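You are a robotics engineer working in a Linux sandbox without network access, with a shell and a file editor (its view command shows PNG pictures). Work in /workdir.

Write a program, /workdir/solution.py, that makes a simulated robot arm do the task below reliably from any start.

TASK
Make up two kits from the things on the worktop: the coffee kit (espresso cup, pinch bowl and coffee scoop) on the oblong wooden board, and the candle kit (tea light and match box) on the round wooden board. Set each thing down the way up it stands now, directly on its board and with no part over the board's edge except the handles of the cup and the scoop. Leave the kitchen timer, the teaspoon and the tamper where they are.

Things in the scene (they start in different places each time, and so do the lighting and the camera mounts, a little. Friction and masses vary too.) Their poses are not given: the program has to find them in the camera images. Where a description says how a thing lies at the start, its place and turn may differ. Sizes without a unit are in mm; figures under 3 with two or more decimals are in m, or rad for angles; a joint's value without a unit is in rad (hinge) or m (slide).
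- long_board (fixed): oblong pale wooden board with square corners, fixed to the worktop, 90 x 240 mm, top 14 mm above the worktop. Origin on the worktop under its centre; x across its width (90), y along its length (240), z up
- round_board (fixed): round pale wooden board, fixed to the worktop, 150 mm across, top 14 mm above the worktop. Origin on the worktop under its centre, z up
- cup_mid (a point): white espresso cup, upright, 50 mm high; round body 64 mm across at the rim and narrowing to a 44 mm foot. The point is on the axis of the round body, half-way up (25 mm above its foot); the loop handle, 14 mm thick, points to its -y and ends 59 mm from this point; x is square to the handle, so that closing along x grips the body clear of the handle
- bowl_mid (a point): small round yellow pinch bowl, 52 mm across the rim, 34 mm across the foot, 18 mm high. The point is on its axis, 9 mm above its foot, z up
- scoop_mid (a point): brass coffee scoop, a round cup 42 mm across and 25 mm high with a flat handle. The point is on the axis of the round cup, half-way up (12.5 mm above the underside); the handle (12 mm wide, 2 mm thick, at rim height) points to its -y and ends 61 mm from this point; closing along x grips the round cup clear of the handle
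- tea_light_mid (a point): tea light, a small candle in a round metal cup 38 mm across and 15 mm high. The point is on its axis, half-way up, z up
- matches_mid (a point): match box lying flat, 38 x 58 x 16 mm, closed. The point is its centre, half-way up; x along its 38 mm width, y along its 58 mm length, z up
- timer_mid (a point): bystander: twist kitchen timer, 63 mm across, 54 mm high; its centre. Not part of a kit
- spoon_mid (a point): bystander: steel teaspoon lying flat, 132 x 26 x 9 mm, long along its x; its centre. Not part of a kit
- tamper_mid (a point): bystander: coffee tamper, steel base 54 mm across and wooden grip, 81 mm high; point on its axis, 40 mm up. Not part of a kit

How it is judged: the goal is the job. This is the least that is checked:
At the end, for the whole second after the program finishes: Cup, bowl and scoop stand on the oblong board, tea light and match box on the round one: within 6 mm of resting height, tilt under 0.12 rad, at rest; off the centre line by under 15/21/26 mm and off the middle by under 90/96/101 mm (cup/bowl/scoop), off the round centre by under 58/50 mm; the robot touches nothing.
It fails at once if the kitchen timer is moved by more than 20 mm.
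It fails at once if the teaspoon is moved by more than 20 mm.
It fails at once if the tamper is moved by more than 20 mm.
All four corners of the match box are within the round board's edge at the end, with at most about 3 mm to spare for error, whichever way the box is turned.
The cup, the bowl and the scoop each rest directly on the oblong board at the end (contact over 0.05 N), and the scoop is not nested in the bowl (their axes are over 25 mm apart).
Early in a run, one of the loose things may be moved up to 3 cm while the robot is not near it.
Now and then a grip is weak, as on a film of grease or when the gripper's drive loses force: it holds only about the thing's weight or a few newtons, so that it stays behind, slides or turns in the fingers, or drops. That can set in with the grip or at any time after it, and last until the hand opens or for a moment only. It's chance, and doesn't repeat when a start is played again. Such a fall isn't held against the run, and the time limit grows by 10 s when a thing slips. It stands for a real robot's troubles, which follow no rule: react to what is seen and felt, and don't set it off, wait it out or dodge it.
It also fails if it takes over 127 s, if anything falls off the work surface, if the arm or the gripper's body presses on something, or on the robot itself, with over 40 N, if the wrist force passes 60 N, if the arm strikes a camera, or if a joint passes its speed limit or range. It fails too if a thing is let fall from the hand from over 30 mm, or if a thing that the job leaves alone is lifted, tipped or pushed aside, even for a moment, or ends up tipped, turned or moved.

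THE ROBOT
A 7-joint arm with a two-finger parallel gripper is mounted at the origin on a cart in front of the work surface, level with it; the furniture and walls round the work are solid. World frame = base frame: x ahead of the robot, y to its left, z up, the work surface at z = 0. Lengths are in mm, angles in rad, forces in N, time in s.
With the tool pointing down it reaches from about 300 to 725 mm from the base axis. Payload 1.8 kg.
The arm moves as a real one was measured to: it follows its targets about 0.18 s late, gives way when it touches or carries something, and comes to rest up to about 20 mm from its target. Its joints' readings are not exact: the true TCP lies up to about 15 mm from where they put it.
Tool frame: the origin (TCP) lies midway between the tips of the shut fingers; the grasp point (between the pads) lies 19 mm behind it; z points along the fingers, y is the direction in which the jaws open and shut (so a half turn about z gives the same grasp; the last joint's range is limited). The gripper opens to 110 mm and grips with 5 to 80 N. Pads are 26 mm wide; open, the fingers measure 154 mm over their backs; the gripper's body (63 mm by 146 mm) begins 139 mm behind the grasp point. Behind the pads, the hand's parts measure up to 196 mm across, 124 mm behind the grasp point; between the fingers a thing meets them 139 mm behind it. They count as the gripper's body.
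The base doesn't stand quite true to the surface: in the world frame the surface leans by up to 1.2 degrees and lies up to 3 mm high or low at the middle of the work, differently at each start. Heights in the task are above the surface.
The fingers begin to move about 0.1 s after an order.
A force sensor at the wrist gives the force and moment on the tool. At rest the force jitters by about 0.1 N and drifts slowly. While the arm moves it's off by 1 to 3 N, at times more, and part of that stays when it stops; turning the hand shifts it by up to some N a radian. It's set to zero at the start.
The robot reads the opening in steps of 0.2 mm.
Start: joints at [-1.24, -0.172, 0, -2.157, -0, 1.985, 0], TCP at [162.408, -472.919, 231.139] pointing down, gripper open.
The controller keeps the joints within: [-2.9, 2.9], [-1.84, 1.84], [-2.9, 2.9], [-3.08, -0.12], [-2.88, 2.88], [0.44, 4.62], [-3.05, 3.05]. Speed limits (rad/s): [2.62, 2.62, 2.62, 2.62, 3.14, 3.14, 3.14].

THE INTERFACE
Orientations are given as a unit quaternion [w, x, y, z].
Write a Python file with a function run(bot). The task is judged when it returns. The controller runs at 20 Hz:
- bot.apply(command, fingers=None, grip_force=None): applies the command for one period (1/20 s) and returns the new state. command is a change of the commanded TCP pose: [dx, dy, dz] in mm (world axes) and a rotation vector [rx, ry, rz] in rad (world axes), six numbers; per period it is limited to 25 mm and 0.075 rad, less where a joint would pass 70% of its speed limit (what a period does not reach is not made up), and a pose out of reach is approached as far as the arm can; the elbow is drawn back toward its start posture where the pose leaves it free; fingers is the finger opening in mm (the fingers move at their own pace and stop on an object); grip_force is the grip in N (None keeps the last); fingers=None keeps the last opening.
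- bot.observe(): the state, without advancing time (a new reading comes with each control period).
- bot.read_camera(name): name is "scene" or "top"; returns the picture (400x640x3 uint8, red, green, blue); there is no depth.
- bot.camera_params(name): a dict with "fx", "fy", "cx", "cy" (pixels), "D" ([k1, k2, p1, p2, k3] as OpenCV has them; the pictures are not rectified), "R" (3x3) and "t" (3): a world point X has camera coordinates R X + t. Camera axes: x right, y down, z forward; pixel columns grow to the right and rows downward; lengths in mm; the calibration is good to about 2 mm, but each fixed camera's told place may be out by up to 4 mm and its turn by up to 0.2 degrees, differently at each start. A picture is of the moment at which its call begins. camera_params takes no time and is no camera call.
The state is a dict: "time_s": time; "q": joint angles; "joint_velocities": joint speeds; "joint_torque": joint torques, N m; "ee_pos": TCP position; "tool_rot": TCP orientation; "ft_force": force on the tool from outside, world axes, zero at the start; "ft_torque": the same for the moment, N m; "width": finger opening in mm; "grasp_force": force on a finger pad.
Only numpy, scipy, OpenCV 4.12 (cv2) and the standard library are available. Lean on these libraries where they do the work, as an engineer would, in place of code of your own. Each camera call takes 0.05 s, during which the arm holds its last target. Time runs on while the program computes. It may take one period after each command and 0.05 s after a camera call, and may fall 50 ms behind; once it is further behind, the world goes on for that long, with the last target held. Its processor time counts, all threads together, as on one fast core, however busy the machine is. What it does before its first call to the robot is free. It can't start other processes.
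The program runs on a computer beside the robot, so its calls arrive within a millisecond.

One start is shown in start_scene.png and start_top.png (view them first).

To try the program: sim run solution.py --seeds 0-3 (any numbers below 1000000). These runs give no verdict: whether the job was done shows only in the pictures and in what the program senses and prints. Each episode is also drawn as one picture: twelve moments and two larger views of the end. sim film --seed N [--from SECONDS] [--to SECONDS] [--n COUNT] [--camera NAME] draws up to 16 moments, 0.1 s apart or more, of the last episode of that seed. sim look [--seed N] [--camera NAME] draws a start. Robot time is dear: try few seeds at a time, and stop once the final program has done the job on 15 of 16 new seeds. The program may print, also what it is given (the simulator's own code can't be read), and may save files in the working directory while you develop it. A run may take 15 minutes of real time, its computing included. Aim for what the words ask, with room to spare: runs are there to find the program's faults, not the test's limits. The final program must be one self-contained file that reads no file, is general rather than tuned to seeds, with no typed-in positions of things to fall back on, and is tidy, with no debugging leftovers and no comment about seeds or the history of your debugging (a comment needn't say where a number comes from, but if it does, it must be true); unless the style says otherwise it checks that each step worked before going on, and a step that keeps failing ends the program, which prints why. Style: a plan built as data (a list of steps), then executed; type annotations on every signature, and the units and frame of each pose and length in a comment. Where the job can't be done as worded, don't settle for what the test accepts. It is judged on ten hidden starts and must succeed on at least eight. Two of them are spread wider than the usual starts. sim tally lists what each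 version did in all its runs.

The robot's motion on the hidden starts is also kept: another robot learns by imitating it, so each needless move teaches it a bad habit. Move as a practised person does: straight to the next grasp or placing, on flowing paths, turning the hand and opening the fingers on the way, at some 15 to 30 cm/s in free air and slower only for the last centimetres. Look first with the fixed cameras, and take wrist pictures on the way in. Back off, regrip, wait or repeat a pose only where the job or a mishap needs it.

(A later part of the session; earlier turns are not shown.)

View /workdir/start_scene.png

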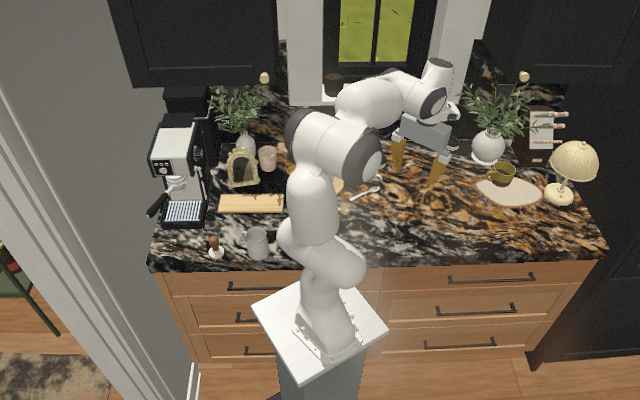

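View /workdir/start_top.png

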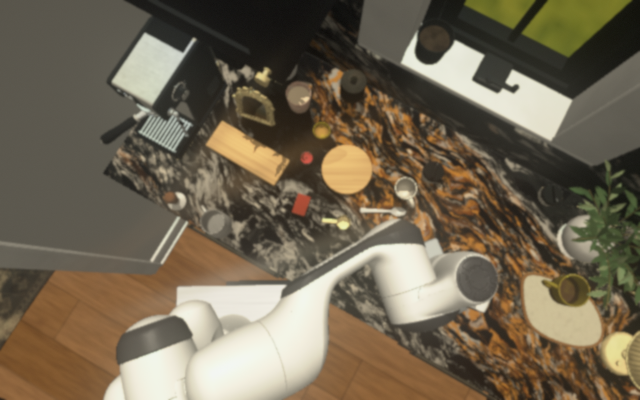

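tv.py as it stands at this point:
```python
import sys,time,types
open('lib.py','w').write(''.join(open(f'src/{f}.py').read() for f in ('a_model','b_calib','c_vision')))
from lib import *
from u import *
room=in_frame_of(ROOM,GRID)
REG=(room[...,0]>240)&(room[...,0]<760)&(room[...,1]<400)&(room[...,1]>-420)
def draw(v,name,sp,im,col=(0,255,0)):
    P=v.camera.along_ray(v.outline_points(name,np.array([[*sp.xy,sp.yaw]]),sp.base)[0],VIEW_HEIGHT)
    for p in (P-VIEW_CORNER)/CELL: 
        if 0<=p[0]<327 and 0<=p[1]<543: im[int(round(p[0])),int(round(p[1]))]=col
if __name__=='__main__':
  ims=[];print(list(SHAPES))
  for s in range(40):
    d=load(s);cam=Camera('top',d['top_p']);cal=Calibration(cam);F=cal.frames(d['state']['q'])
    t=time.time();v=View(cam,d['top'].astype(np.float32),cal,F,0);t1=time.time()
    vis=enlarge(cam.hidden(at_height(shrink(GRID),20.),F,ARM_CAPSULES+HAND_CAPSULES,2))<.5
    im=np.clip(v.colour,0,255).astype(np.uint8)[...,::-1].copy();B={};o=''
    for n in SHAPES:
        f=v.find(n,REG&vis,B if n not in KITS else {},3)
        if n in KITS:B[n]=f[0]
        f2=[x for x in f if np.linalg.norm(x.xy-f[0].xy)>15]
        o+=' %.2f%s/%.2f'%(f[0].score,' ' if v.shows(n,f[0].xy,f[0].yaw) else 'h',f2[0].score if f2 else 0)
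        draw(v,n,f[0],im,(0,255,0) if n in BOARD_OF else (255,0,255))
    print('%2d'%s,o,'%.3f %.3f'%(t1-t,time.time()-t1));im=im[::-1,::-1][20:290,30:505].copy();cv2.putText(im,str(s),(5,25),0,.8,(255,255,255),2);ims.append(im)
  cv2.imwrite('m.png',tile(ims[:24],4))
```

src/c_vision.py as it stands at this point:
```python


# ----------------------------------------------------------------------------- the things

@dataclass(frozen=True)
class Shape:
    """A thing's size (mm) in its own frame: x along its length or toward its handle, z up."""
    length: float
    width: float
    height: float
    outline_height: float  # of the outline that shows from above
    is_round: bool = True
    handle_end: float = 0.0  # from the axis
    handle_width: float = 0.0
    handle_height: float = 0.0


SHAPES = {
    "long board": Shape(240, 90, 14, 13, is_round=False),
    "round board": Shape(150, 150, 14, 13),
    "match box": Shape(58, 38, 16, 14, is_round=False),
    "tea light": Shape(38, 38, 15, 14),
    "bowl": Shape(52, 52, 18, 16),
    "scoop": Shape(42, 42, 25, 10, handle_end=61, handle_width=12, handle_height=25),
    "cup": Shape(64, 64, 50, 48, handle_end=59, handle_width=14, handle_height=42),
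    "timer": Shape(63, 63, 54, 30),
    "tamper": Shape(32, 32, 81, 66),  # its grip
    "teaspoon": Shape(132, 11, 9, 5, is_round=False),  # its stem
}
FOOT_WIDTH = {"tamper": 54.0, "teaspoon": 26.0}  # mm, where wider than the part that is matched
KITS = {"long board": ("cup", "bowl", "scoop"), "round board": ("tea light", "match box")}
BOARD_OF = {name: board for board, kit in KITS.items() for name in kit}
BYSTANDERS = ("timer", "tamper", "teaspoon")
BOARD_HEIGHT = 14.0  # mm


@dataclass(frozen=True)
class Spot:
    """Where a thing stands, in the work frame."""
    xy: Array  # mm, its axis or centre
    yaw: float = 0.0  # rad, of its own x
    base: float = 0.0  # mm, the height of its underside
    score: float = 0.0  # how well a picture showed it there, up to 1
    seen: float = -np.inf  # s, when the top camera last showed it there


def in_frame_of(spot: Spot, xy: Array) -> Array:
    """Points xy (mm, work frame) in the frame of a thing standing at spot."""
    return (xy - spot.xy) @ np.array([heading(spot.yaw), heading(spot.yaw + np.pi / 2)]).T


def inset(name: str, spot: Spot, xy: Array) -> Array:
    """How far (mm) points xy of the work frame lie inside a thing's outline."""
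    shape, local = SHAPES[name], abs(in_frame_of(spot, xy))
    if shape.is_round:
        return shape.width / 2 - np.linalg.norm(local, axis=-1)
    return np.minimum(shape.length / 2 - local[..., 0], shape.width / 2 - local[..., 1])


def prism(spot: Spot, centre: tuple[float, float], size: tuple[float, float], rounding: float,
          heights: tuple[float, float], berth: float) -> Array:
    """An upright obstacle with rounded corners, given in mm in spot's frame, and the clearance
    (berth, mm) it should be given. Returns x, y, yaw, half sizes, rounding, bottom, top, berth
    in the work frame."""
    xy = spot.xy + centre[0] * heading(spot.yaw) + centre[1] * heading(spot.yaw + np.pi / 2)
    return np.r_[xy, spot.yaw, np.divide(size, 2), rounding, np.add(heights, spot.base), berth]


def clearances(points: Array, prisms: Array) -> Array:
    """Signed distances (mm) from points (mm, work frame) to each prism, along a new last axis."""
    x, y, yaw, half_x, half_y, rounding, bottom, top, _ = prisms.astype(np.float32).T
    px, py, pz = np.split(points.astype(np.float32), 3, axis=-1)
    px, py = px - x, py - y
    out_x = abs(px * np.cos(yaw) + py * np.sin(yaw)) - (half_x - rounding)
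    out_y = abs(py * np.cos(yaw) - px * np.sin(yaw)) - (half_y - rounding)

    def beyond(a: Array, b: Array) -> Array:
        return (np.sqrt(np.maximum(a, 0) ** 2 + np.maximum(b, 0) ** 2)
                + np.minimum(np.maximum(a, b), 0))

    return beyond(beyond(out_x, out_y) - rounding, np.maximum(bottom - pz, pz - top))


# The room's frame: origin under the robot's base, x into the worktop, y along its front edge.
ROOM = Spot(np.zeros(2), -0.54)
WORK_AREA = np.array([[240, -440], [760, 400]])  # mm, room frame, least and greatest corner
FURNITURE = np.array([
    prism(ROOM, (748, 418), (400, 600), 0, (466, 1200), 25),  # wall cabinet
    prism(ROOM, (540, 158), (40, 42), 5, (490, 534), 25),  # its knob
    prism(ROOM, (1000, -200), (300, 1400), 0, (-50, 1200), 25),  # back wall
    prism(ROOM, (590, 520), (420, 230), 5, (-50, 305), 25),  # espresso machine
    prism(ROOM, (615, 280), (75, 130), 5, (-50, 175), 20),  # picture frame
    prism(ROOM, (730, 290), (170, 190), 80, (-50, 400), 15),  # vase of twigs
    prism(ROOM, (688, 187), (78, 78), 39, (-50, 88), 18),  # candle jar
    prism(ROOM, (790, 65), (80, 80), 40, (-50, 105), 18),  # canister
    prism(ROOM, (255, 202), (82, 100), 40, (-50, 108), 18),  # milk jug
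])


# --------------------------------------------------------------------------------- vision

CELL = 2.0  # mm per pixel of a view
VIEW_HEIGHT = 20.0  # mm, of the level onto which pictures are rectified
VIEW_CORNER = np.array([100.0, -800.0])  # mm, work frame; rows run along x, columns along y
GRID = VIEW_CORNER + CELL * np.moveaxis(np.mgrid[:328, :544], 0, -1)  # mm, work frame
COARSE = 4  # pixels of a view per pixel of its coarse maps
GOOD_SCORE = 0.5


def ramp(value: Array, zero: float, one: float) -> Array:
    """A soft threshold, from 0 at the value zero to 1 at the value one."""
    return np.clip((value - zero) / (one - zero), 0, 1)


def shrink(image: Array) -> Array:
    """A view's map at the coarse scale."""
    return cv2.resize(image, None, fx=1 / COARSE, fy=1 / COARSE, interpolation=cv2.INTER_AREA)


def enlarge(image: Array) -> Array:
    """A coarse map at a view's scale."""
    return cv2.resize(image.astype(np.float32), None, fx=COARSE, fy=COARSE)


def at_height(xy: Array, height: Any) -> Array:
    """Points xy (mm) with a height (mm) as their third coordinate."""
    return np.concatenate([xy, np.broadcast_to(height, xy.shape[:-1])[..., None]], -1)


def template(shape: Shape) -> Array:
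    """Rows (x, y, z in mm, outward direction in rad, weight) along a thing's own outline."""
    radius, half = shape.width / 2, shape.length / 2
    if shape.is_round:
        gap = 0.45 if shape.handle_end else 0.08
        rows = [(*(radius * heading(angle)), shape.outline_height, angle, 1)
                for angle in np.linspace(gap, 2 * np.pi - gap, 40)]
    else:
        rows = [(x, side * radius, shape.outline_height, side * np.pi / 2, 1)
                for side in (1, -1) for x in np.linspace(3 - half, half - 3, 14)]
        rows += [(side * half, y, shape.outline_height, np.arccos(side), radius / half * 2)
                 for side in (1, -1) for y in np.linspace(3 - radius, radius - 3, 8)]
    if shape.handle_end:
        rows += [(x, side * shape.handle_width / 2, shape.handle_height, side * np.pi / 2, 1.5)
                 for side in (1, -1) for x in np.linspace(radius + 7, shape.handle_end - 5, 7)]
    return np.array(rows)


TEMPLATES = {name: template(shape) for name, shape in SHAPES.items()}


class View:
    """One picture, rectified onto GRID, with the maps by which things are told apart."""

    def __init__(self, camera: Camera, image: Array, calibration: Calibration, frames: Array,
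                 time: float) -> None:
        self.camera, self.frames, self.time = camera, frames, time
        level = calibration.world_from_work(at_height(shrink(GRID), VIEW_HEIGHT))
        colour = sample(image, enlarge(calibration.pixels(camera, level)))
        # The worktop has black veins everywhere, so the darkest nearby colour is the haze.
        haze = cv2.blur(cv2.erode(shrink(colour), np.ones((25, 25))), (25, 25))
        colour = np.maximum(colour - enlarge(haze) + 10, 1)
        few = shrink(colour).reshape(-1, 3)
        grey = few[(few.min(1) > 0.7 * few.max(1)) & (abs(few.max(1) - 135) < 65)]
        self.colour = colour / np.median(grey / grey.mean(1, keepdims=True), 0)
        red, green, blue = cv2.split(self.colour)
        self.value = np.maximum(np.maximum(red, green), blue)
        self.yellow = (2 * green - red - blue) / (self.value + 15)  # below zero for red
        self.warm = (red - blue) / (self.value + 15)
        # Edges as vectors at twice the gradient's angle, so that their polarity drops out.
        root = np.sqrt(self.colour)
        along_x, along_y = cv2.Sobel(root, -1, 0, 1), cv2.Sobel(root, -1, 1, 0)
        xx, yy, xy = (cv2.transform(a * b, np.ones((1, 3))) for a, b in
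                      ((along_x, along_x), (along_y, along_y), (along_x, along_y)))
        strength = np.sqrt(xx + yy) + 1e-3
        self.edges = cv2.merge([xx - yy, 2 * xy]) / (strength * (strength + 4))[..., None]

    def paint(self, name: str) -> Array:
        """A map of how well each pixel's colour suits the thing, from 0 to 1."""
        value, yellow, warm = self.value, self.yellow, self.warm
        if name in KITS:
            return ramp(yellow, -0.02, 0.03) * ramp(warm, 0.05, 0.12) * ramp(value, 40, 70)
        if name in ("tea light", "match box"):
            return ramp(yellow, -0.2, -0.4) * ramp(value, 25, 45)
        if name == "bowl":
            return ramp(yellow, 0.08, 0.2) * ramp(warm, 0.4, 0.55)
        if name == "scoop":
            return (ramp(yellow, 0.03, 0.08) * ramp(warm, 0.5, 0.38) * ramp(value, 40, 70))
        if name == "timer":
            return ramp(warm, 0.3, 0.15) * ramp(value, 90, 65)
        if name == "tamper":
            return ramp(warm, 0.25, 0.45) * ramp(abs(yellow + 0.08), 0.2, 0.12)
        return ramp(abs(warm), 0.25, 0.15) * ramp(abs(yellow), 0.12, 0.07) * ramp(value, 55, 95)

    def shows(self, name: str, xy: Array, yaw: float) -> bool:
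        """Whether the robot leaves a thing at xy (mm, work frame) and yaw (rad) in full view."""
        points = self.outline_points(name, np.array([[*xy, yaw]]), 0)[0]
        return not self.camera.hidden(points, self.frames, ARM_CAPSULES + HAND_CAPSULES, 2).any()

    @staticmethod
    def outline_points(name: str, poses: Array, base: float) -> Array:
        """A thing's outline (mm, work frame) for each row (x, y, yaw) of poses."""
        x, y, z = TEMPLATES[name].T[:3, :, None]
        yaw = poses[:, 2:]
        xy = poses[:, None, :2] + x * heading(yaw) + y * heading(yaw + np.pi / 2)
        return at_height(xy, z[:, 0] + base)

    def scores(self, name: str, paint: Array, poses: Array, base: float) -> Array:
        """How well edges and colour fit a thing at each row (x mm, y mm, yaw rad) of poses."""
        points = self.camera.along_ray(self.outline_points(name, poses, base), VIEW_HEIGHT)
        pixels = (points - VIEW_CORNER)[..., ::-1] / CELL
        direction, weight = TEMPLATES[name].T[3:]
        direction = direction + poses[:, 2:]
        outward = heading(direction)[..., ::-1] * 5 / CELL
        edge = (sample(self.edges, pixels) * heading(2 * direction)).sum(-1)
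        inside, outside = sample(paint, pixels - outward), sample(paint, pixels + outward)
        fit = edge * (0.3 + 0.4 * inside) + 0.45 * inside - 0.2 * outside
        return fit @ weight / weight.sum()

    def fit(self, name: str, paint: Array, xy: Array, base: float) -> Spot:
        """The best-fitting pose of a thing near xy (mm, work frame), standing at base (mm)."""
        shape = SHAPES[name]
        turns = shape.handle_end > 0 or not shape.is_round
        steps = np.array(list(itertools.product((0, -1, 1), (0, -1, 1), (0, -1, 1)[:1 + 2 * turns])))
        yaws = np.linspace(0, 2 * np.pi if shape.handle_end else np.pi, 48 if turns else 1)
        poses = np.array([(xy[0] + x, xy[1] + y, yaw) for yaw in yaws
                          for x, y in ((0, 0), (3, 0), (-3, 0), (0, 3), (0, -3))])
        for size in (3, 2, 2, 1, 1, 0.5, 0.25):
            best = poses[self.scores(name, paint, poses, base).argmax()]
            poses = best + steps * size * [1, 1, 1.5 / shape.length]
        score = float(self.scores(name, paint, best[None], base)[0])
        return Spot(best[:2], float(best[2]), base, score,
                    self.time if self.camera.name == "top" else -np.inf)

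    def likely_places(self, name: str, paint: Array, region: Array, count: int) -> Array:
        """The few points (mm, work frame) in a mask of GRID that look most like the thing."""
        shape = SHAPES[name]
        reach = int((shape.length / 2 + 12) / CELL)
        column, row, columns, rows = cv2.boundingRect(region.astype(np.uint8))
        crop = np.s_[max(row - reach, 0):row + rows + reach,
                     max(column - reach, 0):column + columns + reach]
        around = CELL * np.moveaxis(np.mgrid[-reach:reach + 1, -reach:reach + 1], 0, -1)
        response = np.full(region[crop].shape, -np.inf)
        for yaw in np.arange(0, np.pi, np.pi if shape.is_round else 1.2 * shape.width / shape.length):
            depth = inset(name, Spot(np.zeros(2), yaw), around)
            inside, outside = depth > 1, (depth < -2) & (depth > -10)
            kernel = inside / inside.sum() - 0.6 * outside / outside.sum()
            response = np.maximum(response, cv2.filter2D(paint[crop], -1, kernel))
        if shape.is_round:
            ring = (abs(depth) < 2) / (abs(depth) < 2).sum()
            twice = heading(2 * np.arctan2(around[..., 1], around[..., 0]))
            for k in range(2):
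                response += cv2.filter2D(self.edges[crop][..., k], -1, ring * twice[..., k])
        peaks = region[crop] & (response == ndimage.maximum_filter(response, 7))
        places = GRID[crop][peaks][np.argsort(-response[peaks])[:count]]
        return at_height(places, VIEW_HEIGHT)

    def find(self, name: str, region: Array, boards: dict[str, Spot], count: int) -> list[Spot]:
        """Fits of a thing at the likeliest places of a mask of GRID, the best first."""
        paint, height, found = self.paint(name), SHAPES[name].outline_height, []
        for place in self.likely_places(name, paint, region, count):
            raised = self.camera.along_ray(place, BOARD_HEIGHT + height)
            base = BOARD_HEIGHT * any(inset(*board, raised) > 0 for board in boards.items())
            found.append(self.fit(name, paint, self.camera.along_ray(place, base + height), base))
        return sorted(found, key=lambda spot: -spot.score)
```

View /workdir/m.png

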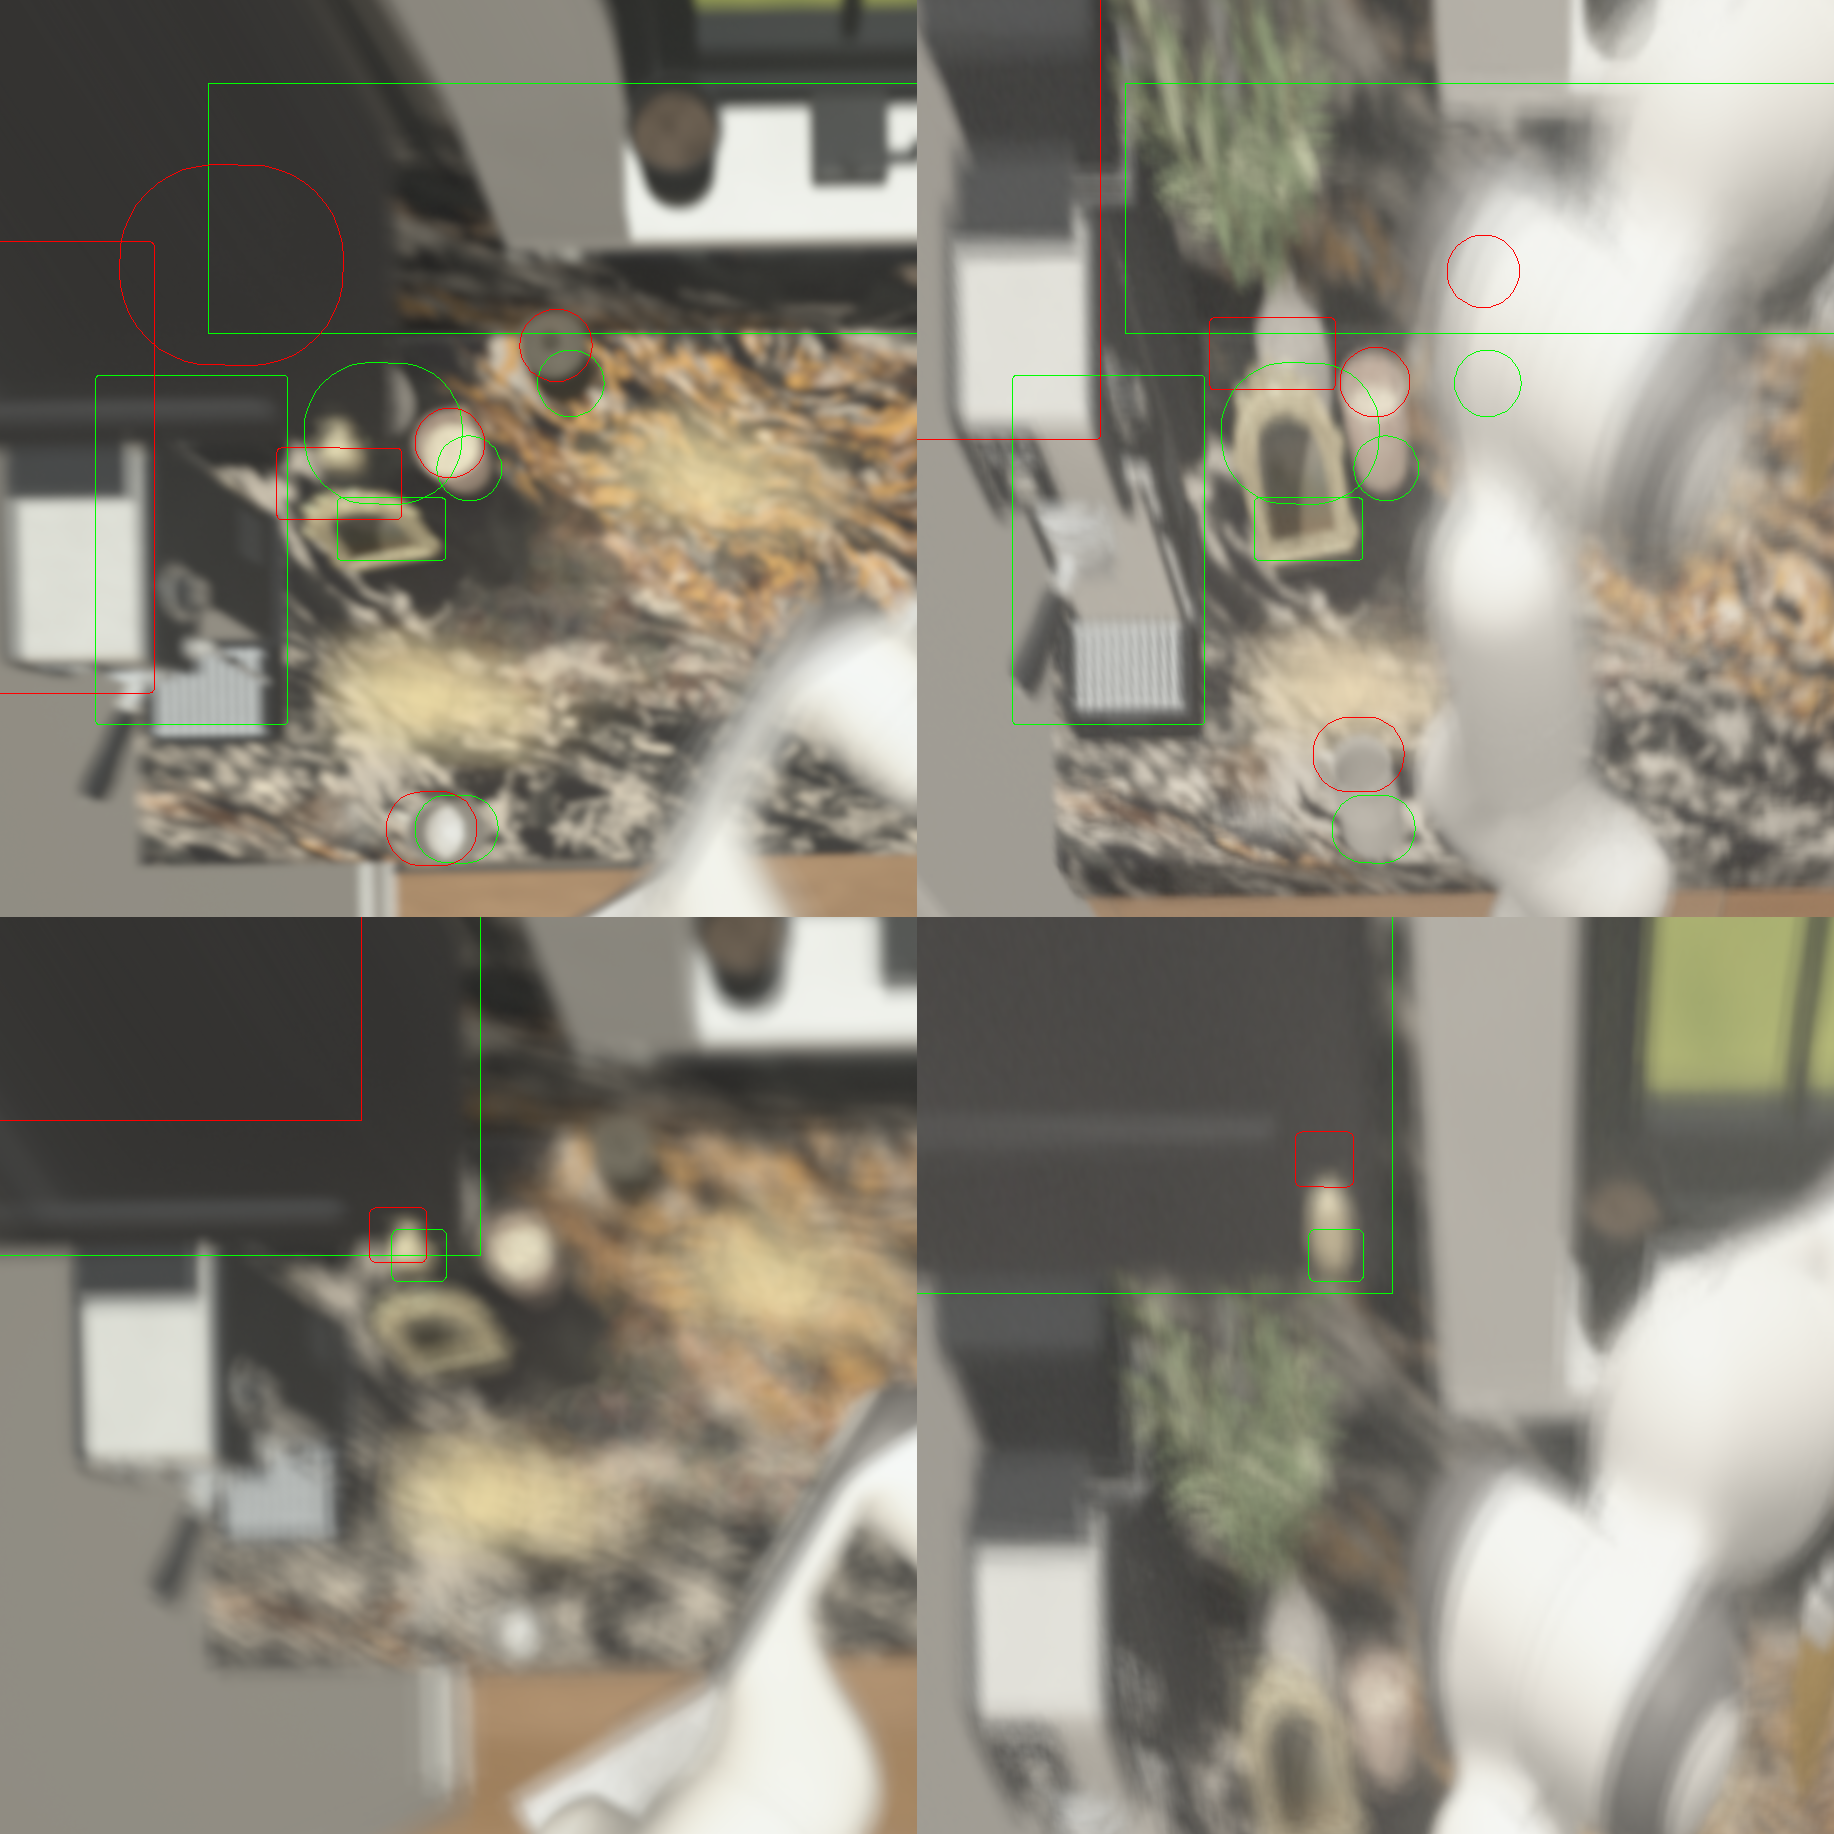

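```bash
cd /workdir; python3 - <<'E'
t=open('src/c_vision.py').read()
t=t.replace("(615, 280), (75, 130)","(610, 280), (85, 130)").replace("(590, 520), (420, 230)","(580, 525), (440, 230)").replace("(748, 418)","(748, 415)")
t=t.replace("GOOD_SCORE = 0.5\n",'''ROOM_GRID = in_frame_of(ROOM, GRID)  # mm, room frame
''')
t=t.replace('''for name, shape in SHAPES.items()}
''','''for name, shape in SHAPES.items()}
FREE_WORKTOP = (((ROOM_GRID > WORK_AREA[0]) & (ROOM_GRID < WORK_AREA[1])).all(-1)
                & (clearances(at_height(GRID, 0.0), FURNITURE).min(-1) > 20))
''')
t=t.replace('''        level = calibration.world_from_work(at_height(shrink(GRID), VIEW_HEIGHT))
''','''        level = calibration.world_from_work(at_height(shrink(GRID), VIEW_HEIGHT))
        hidden = camera.hidden(level, frames, ARM_CAPSULES + HAND_CAPSULES, 0)
        self.visible = FREE_WORKTOP & (enlarge(hidden) < 0.5)
''')
t=t.replace('''        few = shrink(colour).reshape(-1, 3)
        grey = few[(few.min(1) > 0.7 * few.max(1)) & (abs(few.max(1) - 135) < 65)]
        self.colour = colour / np.median(grey / grey.mean(1, keepdims=True), 0)
''','''        # Its pale veins give the white balance.
        few = colour[::3, ::3][self.visible[::3, ::3]]
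        grey = few[(few.min(1) > 0.7 * few.max(1)) & (abs(few.max(1) - 120) < 65)]
        self.colour = colour / np.median(grey / grey.mean(1, keepdims=True), 0)
''')
a=t.index("    def paint(");b=t.index("    def shows(")
t=t[:a]+'''    def paint(self, name: str) -> Array:
        """A map of how well each pixel's colour suits the thing, from 0 to 1."""
        value, yellow, warm = self.value, self.yellow, self.warm
        if name in KITS:
            return ramp(yellow + warm, 0.2, 0.35) * ramp(warm - yellow, 0.6, 0.5) * ramp(value, 40, 70)
        if name in ("tea light", "match box"):
            return ramp(yellow, -0.2, -0.4) * ramp(value, 25, 45)
        if name == "bowl":
            return ramp(yellow, 0.1, 0.22) * ramp(warm, 0.4, 0.55)
        if name == "scoop":
            return ramp(yellow, 0.03, 0.08) * ramp(warm, 0.5, 0.38) * ramp(value, 40, 70)
        if name == "timer":
            return ramp(warm, 0.25, 0.12) * ramp(value, 80, 55) * ramp(value, 12, 22)
        if name == "tamper":
            return ramp(warm, 0.25, 0.45) * ramp(abs(yellow + 0.08), 0.2, 0.12)
        neutral = ramp(warm, 0.25, 0.15) * ramp(abs(yellow), 0.2, 0.12)
        pale = 0.6 if name == "cup" else 0.3
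        return neutral * (pale * ramp(value, 50, 85) + (1 - pale) * ramp(value, 140, 190))

'''+t[b:]
t=t.replace("ARM_CAPSULES + HAND_CAPSULES, 2).any()","ARM_CAPSULES + HAND_CAPSULES, 0).any()")
t=t.replace('''        for size in (3, 2, 2, 1, 1, 0.5, 0.25):''','''        for size in (4, 3, 2, 2, 1, 1, 0.5, 0.25):''')
a=t.index("    def likely_places(");b=t.index("    def find(")
t=t[:a]+'''    def likely_places(self, name: str, paint: Array, region: Array, count: int) -> Array:
        """The few points (mm, work frame) in a mask of GRID that look most like the thing."""
        shape = SHAPES[name]
        step = 2 if shape.length > 100 else 1
        reach = int((shape.length / 2 + 12) / CELL / step)
        column, row, columns, rows = cv2.boundingRect(region.astype(np.uint8))
        crop = np.s_[max(row - reach * step, 0):row + rows + reach * step:step,
                     max(column - reach * step, 0):column + columns + reach * step:step]
        around = step * CELL * np.moveaxis(np.mgrid[-reach:reach + 1, -reach:reach + 1], 0, -1)
        response = np.full(region[crop].shape, -1, np.float32)
        for yaw in np.arange(0, np.pi, np.pi if shape.is_round else 20 / shape.length):
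            depth = inset(name, Spot(np.zeros(2), yaw), around)
            inside, outside = depth > 1, (depth < -2) & (depth > -10)
            kernel = inside / inside.sum() - 0.6 * outside / outside.sum()
            response = np.maximum(response, cv2.filter2D(paint[crop], -1, np.float32(kernel)))
        if shape.is_round:
            ring = (abs(depth) < 2) / (abs(depth) < 2).sum()
            kernels = np.float32(ring[..., None] * heading(2 * np.arctan2(*around.T[::-1]).T))
            for edges, kernel in zip(cv2.split(self.edges[crop]), cv2.split(kernels)):
                response += cv2.filter2D(edges, -1, kernel)
        peaks = region[crop] & (response == cv2.dilate(response, np.ones((7, 7))))
        places = GRID[crop][peaks][np.argsort(-response[peaks])[:count]]
        return at_height(places, VIEW_HEIGHT)

'''+t[b:]
t+='''

def match_worktop(top: View, scene: View, calibration: Calibration) -> None:
    """Match patches of the worktop's pattern between the cameras, which shows how it leans."""
    top_grey, scene_grey = (cv2.GaussianBlur(view.value, (0, 0), 1.2) for view in (top, scene))
    size, reach, matches = 20, 12, []  # pixels of a view
    both = cv2.erode(np.uint8(top.visible & scene.visible), np.ones((2 * size, 2 * size)))
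    for row, column in np.argwhere(both[::size, ::size]) * size:
        patch = cv2.getRectSubPix(top_grey, (2 * size + 1,) * 2, (float(column), float(row)))
        window = cv2.getRectSubPix(scene_grey, (2 * (size + reach) + 1,) * 2,
                                   (float(column), float(row)))
        likeness = cv2.resize(cv2.matchTemplate(window, patch, cv2.TM_CCOEFF_NORMED), None,
                              fx=9, fy=9, interpolation=cv2.INTER_LANCZOS4)
        _, best, _, where = cv2.minMaxLoc(likeness)
        if best > 0.96:
            xy = GRID[row, column] + np.outer([0, CELL], (np.array(where[::-1]) - 4) / 9 - reach)
            in_top, in_scene = at_height(xy, VIEW_HEIGHT)
            matches.append((at_height(top.camera.along_ray(in_top, 0), 0.0),
                            calibration.pixels(scene.camera, calibration.world_from_work(in_scene))))
    for point, pixel in matches:
        calibration.use_texture(scene.camera, point, pixel)
'''
open('src/c_vision.py','w').write(t)
E
cat > tv2.py <<'E'
from tv import *
np.set_printoptions(suppress=True,linewidth=200)
ims=[];print(list(SHAPES));POS=[]
for s in range(40):
    d=load(s);cams=[Camera(c,d[c+'_p']) for c in ('top','scene')];cal=Calibration(cams[0]);q=d['state']['q']
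    I=[d['top'].astype(np.float32),cv2.GaussianBlur(d['scene'].astype(np.float32),(0,0),.6)]
    t=time.time()
    V=[View(c,i,cal,cal.frames(q),0) for c,i in zip(cams,I)]
    nn=[];ut=cal.update;cal.update=lambda *a:(nn.append(ut(*a)),nn[-1])[1]
    match_worktop(*V,cal);n0=(sum(nn),len(nn))
    ok=[int(cal.use_outline(c,i,q,l,p)) for c,i in zip(cams,I) for l,p in ((WRIST,[wrist_cap()]),(TOOL,hand_parts(110)))]
    V=[View(c,i,cal,cal.frames(q),0) for c,i in zip(cams,I)];t1=time.time()
    qm=np.array([-.5,.2,0,-2.3,0,2.5,0]);err=cal.work_from_world(cal.frames(qm)[7][:3,3])-link_frames(qm)[7][:3,3]
    B={};o=''
    for v in V:
      im=np.clip(v.colour,0,255).astype(np.uint8)[...,::-1].copy();o+=' |'
      for n in (SHAPES if v is V[0] else BYSTANDERS):
        reg=v.visible
        if n in BYSTANDERS:
            for b in B: reg=reg&(inset(b,B[b],GRID)<-10)
        f=v.find(n,reg,B if n in BOARD_OF else {},3)
        if n in KITS:B[n]=f[0]
        f2=[x for x in f if np.linalg.norm(x.xy-f[0].xy)>25]
        o+=' %2.0f%s%2.0f'%(100*f[0].score,'/' if v.shows(n,f[0].xy,f[0].yaw) else 'h',100*f2[0].score if f2 else 0)
        draw(v,n,f[0],im,(0,255,0) if n in BOARD_OF else (255,0,255))
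        if f[0].score>.7: POS.append((n,*in_frame_of(ROOM,f[0].xy)))
      im=im[::-1,::-1][20:290,30:505].copy();cv2.putText(im,str(s),(5,25),0,.8,(255,255,255),2);ims.append(im)
    print('%2d'%s,o,'%.2f %.2f'%(t1-t,time.time()-t1),n0,ok,(cal.error[19:]*[1,57,57]).round(1),err.round(1))
cv2.imwrite('m.png',tile(ims[:24],4))
for n in SHAPES:
    a=np.array([p[1:] for p in POS if p[0]==n]);print(n,len(a),a.min(0).round(),a.max(0).round())
E
OMP_NUM_THREADS=1 python3 tv2.py
```

View /workdir/m.png

```text
['long board', 'round board', 'match box', 'tea light', 'bowl', 'scoop', 'cup', 'timer', 'tamper', 'teaspoon']
 0  | 85/33 99/40 31h 0 40h23 79/18 95/57 73/45 69/56 80/65 34/29 | 75h51 73/52 58/25 0.19 0.90 (6, 6) [1, 0, 1, 1] [ 2.5 -0.1  0.9] [-6.5  7.3 -6.5]
 1  | 94/30 84/34 87/37 88/61 70/19 90/58 82/43 75/51 65/52 39h35 | 51h51 57/50 78/50 0.17 0.78 (1, 9) [1, 0, 0, 0] [ 1.4 -0.   0.4] [-3.6  9.8 -0.5]
 2  | 79/57 101/37 82/32 79/58 88/16 83/59 76/44 70/62 69/64 42/31 | 54h44 63/47 75/56 0.14 0.73 (8, 8) [1, 0, 0, 1] [ 2.3  0.2 -0.8] [-9.2  9.6 -8.2]
 3  | 95/36 89/26 84/39 93/61 91/17 94/59 75/46 65/56 76/65 31/30 | 54/48 57/57 78/36 0.16 0.83 (5, 8) [1, 0, 1, 1] [2.5 0.1 0.7] [-8.5  1.2 -4.4]
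 4  | 78/55 94/33 82/38 88/61 95/16 88/60 82/55 71/58 73/66 37/36 | 49h37 70/53 63/41 0.17 0.82 (11, 11) [1, 0, 1, 1] [ 3.6 -0.9 -1.8] [-15.8   8.9  -8.6]
 5  | 93/36 89/29 89/28 61/59 76/16 95/60 75/53 76/58 69/66 44h33 | 46h45 56/49 51h42 0.16 0.81 (10, 10) [1, 0, 0, 1] [ 2.1 -0.9 -0.2] [-10.    7.9  -4.8]
 6  | 87/35 96/38 83/36 87/58 79/16 92/56 76/42 79/46 77/65 38/31 | 52h40 71/49 74/32 0.15 0.74 (9, 9) [1, 0, 1, 1] [ 4.3 -1.1 -1. ] [-11.8   7.7  -9.5]
 7  | 95/31 84/26 89/37 88/62 50h18 93/60 78/47 68/54 80/65 41/29 | 63/47 65/46 69/40 0.11 0.64 (7, 7) [1, 0, 1, 1] [ 3.5 -0.9 -0.1] [-11.5   9.4  -9.4]
 8  | 88/25 96/37 73/43 100/55 73h18 61/59 81/58 72/58 79/65 43/33 | 46/44 63/52 64/42 0.12 0.63 (8, 9) [1, 0, 1, 1] [2.4 0.6 0.5] [-7.2  4.8 -4.1]
 9  | 96/32 91/36 73h33 83/58 82/14 88/62 75/39 67/49 74/65 80/40 | 53h47 55/50 76/38 0.13 0.69 (6, 12) [1, 0, 1, 1] [ 2.  -0.5 -0.1] [-6.7 10.5 -6.7]
10  | 80/33 97/33 73/41 93/58 70/17 98/55 72/44 64/51 75/65 27/22 | 50h48 74/52 62/25 0.12 0.72 (7, 9) [1, 0, 1, 1] [ 2.2 -0.1  1.3] [-7.8  7.7 -4.7]
11  | 88/32 103/31 78h43 99/58 74h15 94/60 70/46 67/55 74/63 41/29 | 50h42 57h55 74/59 0.16 0.73 (11, 11) [1, 0, 1, 1] [ 1.2 -0.4 -0.8] [-8.7  2.4 -1.7]
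12  | 91/31 92/28 82h43 94/58 68/17 60/54 73/54 72/47 77/64 32/31 | 46/31 58/48 72/52 0.13 0.74 (4, 6) [1, 0, 0, 1] [2.4 0.  0.7] [-10.   10.1  -5.3]
13  | 94/35 89/34 90/38 87/60 72/17 60h58 75/44 70/48 76/64 34h33 | 48h44 58/41 78/52 0.11 0.64 (2, 9) [1, 0, 1, 1] [2.  0.  0.6] [-9.   4.4 -4.2]
14  | 94/30 87/32 81/34 66h60 47h16 94/55 66/52 70/65 82/65 30/22 | 54h49 67/51 41/29 0.15 0.69 (6, 12) [1, 0, 1, 1] [1.7 0.2 0.5] [-11.6   7.3  -3.7]
15  | 88/31 94/38 85/26 60/57 76/20 96/56 81/45 58/45 78/67 43/36 | 55h50 64/48 75/64 0.12 0.71 (7, 7) [1, 0, 0, 1] [ 3.2 -0.4 -0.4] [-10.6   8.7  -8.2]
16  | 94/31 86/34 85/37 90/61 87/16 95/61 71/51 62/58 78/65 40/34 | 52h49 59/48 83/46 0.11 0.63 (3, 7) [1, 0, 1, 1] [ 2.6 -0.   0.7] [-14.9   3.2  -7.5]
17  | 96/28 95/24 85h33 59h21 77/16 95/68 74/46 49/44 79/64 81h35 | 43/40 61/46 78/57 0.12 0.67 (3, 8) [1, 0, 1, 1] [2.6 0.1 0.9] [-12.9   6.3  -4.9]
18  | 89/31 80/25 86/37 83/61 91/17 56/55 73/48 71/45 66/63 27/24 | 52h51 63/49 52/43 0.14 0.78 (1, 9) [1, 0, 0, 0] [1.2 0.  0.3] [-5.2 10.3 -0.3]
19  | 95/37 90/33 80/44 100/57 17/15 90/59 79/46 82/45 78/51 67h25 | 74h37 59/46 77/32 0.15 0.83 (1, 7) [1, 0, 1, 1] [2.  0.  0.7] [-7.3  9.6 -3.7]
20  | 94/32 85/35 45h38 86/70 16/13 77/47 83/38 60/45 67/60 29/23 | 70/53 51/49 62/50 0.16 0.80 (9, 9) [1, 0, 1, 1] [ 3.  -0.3 -1. ] [-7.1  0.8 -5.5]
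21  | 82/62 97/29 87/43 92/61 69/16 85/50 56/48 78/52 81/54 31/28 | 49/48 53/50 63/52 0.16 0.82 (11, 11) [1, 0, 1, 1] [ 1.1 -0.2  0.8] [-6.3  9.9 -3.1]
22  | 94/35 88/35 70/45 101/64 82/17 92/59 84/61 64/45 81/66 46/38 | 52/46 62/62 54/31 0.15 0.81 (3, 6) [1, 0, 1, 1] [ 1.5 -0.   0.3] [-10.4   2.6  -4.7]
23  | 82/32 97/35 80/34 79/57 66/15 86/60 76/48 74/58 72/67 25/25 | 50h46 56/55 50/42 0.15 0.75 (9, 9) [1, 0, 1, 1] [1.5 0.9 0.2] [-5.7  3.5 -3. ]
24  | 91/31 88/25 86/35 87/62 56/20 66/56 89/47 73/47 74/67 44/39 | 51/37 60/49 76/63 0.14 0.77 (3, 4) [1, 0, 1, 1] [3.6 0.  0.9] [-16.4  10.9  -8.5]
25  | 89/26 102/38 88/37 85/65 77/20 79/62 71/40 65/45 63/59 29/28 | 43h41 52h51 70/50 0.14 0.76 (3, 10) [1, 0, 1, 1] [2.4 0.1 0.4] [-9.3  4.9 -5.6]
26  | 87/28 97/35 88/38 89/59 16/15 95/57 70/44 53/47 66/65 26/23 | 45/44 59/54 37/27 0.14 0.75 (10, 10) [1, 0, 1, 1] [ 1.8 -0.2 -0.9] [-11.8   9.   -4.4]
27  | 95/34 93/26 46/10 100/23 68/17 94/58 79/37 69/49 67/65 28/26 | 55h46 61/46 80/40 0.13 0.76 (1, 6) [1, 0, 0, 0] [0.7 0.  0.2] [-3.1  5.8 -0.1]
28  | 84/57 100/38 90/ 7 60/58 79/17 90/62 73/47 72/49 75/64 36/35 | 52h42 66/53 69/50 0.16 0.84 (9, 9) [1, 0, 1, 1] [1.3 0.1 1.5] [-7.5 10.8 -3.3]
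29  | 84/32 100/38 79/37 90/56 84/16 90/57 63h47 56/43 76/65 32/29 | 75/47 61/54 55/44 0.17 0.84 (9, 11) [1, 0, 1, 1] [ 3.5  0.4 -0. ] [-8.7  8.7 -6.1]
30  | 84/51 98/36 80/40 56/18 72/17 60h48 80/29 65/45 66/65 25/25 | 50h48 54/51 83/34 0.17 0.84 (12, 12) [1, 0, 1, 1] [ 2.8 -0.1 -1.2] [-11.2   3.8  -5.6]
31  | 95/36 91/35 44/12 98/24 75h17 95/61 76/44 74/48 83/65 45/35 | 43/40 63/52 66/42 0.15 0.84 (4, 7) [1, 0, 1, 1] [2.6 0.3 1.1] [-5.7  9.9 -5.9]
32  | 94/30 81h38 53h42 88/65 83/19 84/63 82/50 68/59 71/66 39/38 | 52/51 64/44 49h47 0.16 0.84 (6, 8) [1, 0, 1, 1] [2.5 0.2 0.6] [-8.4 12.6 -5.1]
33  | 95/33 89/33 90/41 93/61 81h16 96/59 80/45 67/49 72/66 35/35 | 49/47 71/48 60/23 0.16 0.84 (7, 8) [1, 0, 1, 1] [ 2.7 -0.8  0.1] [-7.9  5.4 -5.5]
34  | 93/33 88/28 83/40 90/58 77/18 90/78 77/43 58/46 79/64 45h44 | 43h40 60/53 66/25 0.15 0.83 (4, 8) [1, 0, 1, 1] [ 1.2 -0.2  0.2] [-9.4 -0.4 -1.4]
35  | 95/34 88/36 91/35 80/61 76/16 88/57 62/35 45/42 68/64 28/23 | 75/43 63/52 52h37 0.15 0.82 (6, 6) [1, 0, 1, 1] [ 4.1 -0.9 -0.2] [-7.2  6.5 -6.6]
36  | 81/58 91/34 83h40 93/60 73/17 94/57 79/43 67/61 71/66 32/28 | 51h47 61/43 75/41 0.15 0.84 (5, 7) [1, 0, 1, 1] [ 2.4 -0.2  0.1] [-13.1   4.2  -7.2]
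37  | 91/27 85/33 87/47 102/60 89/16 90/63 79/45 70/53 67/65 59h36 | 64h46 68/62 53/34 0.15 0.83 (7, 8) [1, 0, 1, 1] [ 2.2  0.1 -0.4] [-3.   7.5 -3.7]
38  | 81/56 98/32 85/45 101/63 83/17 58/58 73/45 65/46 69/65 52h30 | 46h40 54h54 79/66 0.15 0.83 (6, 8) [1, 0, 0, 1] [1.2 0.9 0.8] [-5.   9.7 -3. ]
39  | 92/32 87/35 83/35 60/60 94/19 88/61 75/45 68/51 68/65 32/31 | 44/42 67/48 35/26 0.13 0.72 (1, 6) [1, 0, 0, 0] [1.9 0.  0.6] [-6.4  5.6 -1.5]
long board 40 [ 374. -207.] [698. 249.]
round board 40 [ 390. -199.] [713. 305.]
match box 34 [ 408. -206.] [648. 164.]
tea light 32 [ 420. -212.] [619. 181.]
bowl 30 [ 424. -182.] [654. 149.]
scoop 33 [ 401. -224.] [657. 194.]
cup 35 [ 416. -118.] [655. 149.]
timer 20 [ 454. -385.] [ 739. -185.]
tamper 32 [253. 310.] [294. 369.]
teaspoon 19 [ 411. -247.] [ 550. -166.]
```

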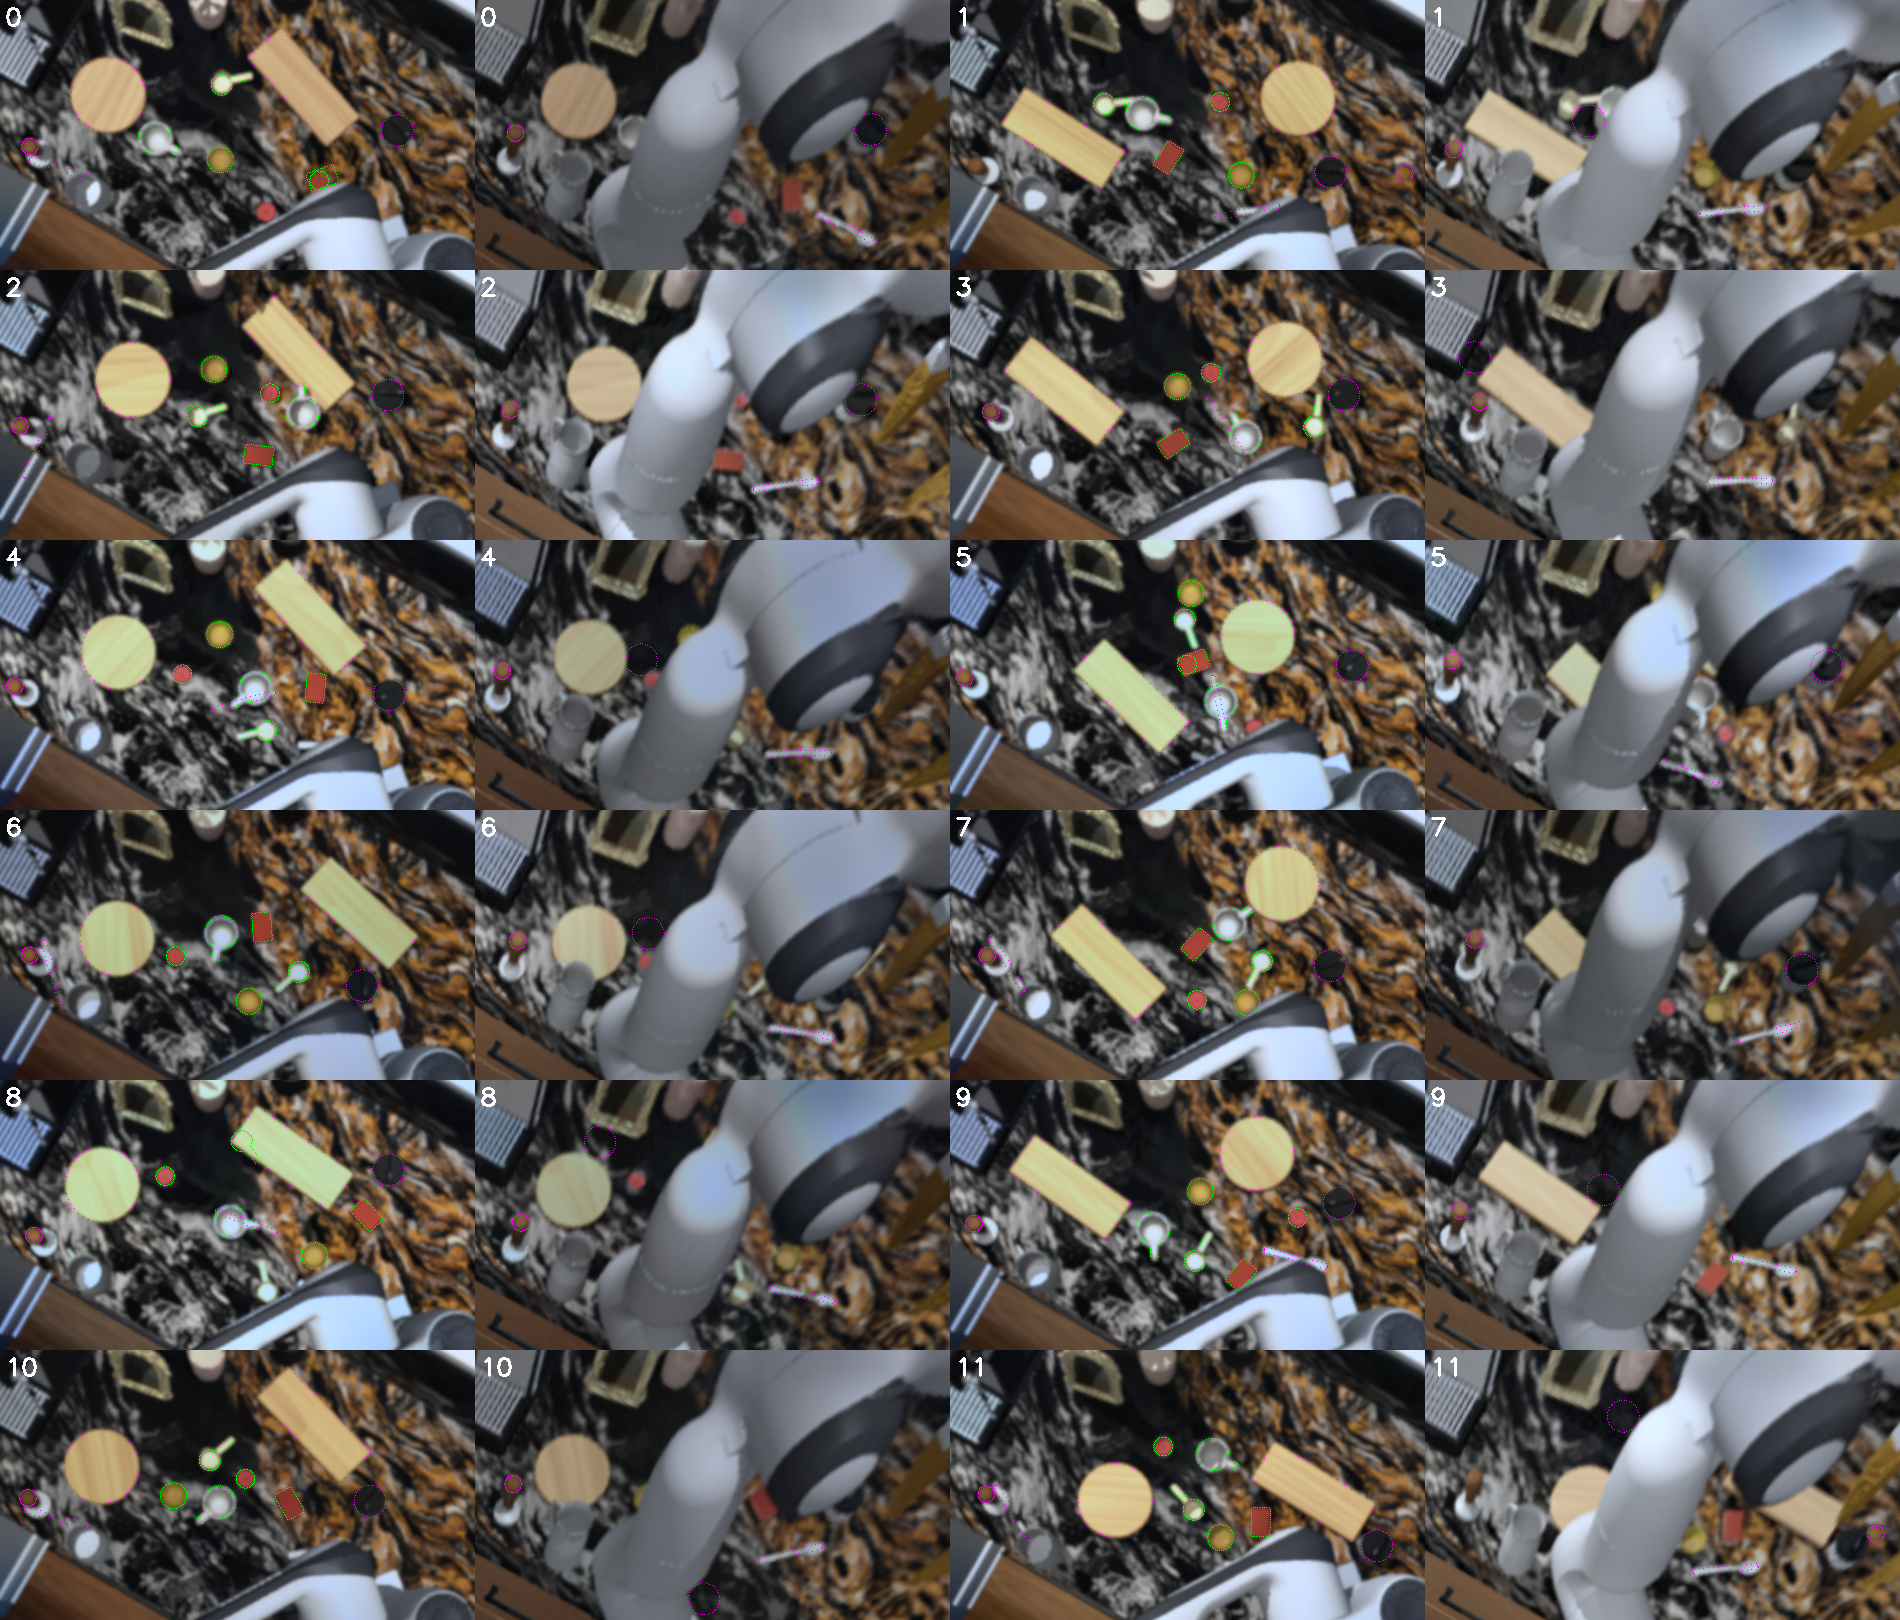

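```bash
cd /workdir; cat > t3.py <<'E'
from tv import *
np.set_printoptions(suppress=True,linewidth=200)
for s in (0,1,4,6,18):
    d=load(s);cams=[Camera(c,d[c+'_p']) for c in ('top','scene')];cal=Calibration(cams[0]);q=d['state']['q']
    I=[d['top'].astype(np.float32),cv2.GaussianBlur(d['scene'].astype(np.float32),(0,0),.6)]
    V=[View(c,i,cal,cal.frames(q),0) for c,i in zip(cams,I)]
    cal.use_texture=lambda c,p,px:print(s,p.round(),(c.project(p)-px).round(2))
    match_worktop(*V,cal)
print(abs(enlarge(shrink(GRID))-GRID)[10:-10,10:-10].max())
E
python3 t3.py
```

```text
0 [505. -37.   0.] [-1.92  0.41]
0 [505.   4.   0.] [-1.98  0.94]
0 [505.  44.   0.] [-1.79  0.95]
0 [546. -37.   0.] [-2.05  0.48]
0 [546.  44.   0.] [-2.22  0.9 ]
0 [586.  44.   0.] [-1.89  0.5 ]
1 [424. -37.   0.] [-5.06  2.25]
1 [464. -37.   0.] [-0.87  2.37]
1 [464.   4.   0.] [5.33 2.47]
1 [464.  44.   0.] [2.97 2.58]
1 [464.  85.   0.] [-0.36  2.46]
1 [505.   4.   0.] [2.2  2.13]
1 [505.  44.   0.] [-0.02  2.08]
1 [505.  85.   0.] [-0.41  2.11]
1 [546.  44.   0.] [0.03 1.8 ]
4 [464. -37.   0.] [0.25 1.89]
4 [464.   4.   0.] [0.77 1.88]
4 [505. -78.   0.] [0.23 1.97]
4 [505. -37.   0.] [0.2 2.1]
4 [505.  44.   0.] [0.62 0.63]
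4 [505.  85.   0.] [0.74 0.38]
4 [546. -78.   0.] [0.29 1.94]
4 [546. -37.   0.] [1.19 2.01]
4 [546.   4.   0.] [1.48 1.37]
4 [546.  44.   0.] [1.36 0.69]
4 [586.  44.   0.] [1.59 0.52]
6 [464. -37.   0.] [0.37 2.57]
6 [505. -77.   0.] [0.89 2.48]
6 [505. -37.   0.] [1.39 2.58]
6 [505.   4.   0.] [1.09 2.33]
6 [505.  45.   0.] [1.39 1.49]
6 [505.  85.   0.] [0.64 1.07]
6 [546.   4.   0.] [1.72 1.72]
6 [546.  45.   0.] [1.47 1.3 ]
6 [586.  45.   0.] [0.97 0.8 ]
18 [465. -37.   0.] [1.47 3.26]
18 [465.   4.   0.] [-0.13  2.76]
18 [465.  85.   0.] [-1.51  1.09]
18 [506. -37.   0.] [-0.53  2.94]
18 [506.   4.   0.] [-0.55  2.62]
18 [547. -37.   0.] [-2.18  2.74]
18 [547.   4.   0.] [-2.06  2.84]
18 [547.  45.   0.] [-1.56  2.14]
18 [587.  45.   0.] [-1.38  1.41]
0.0
```

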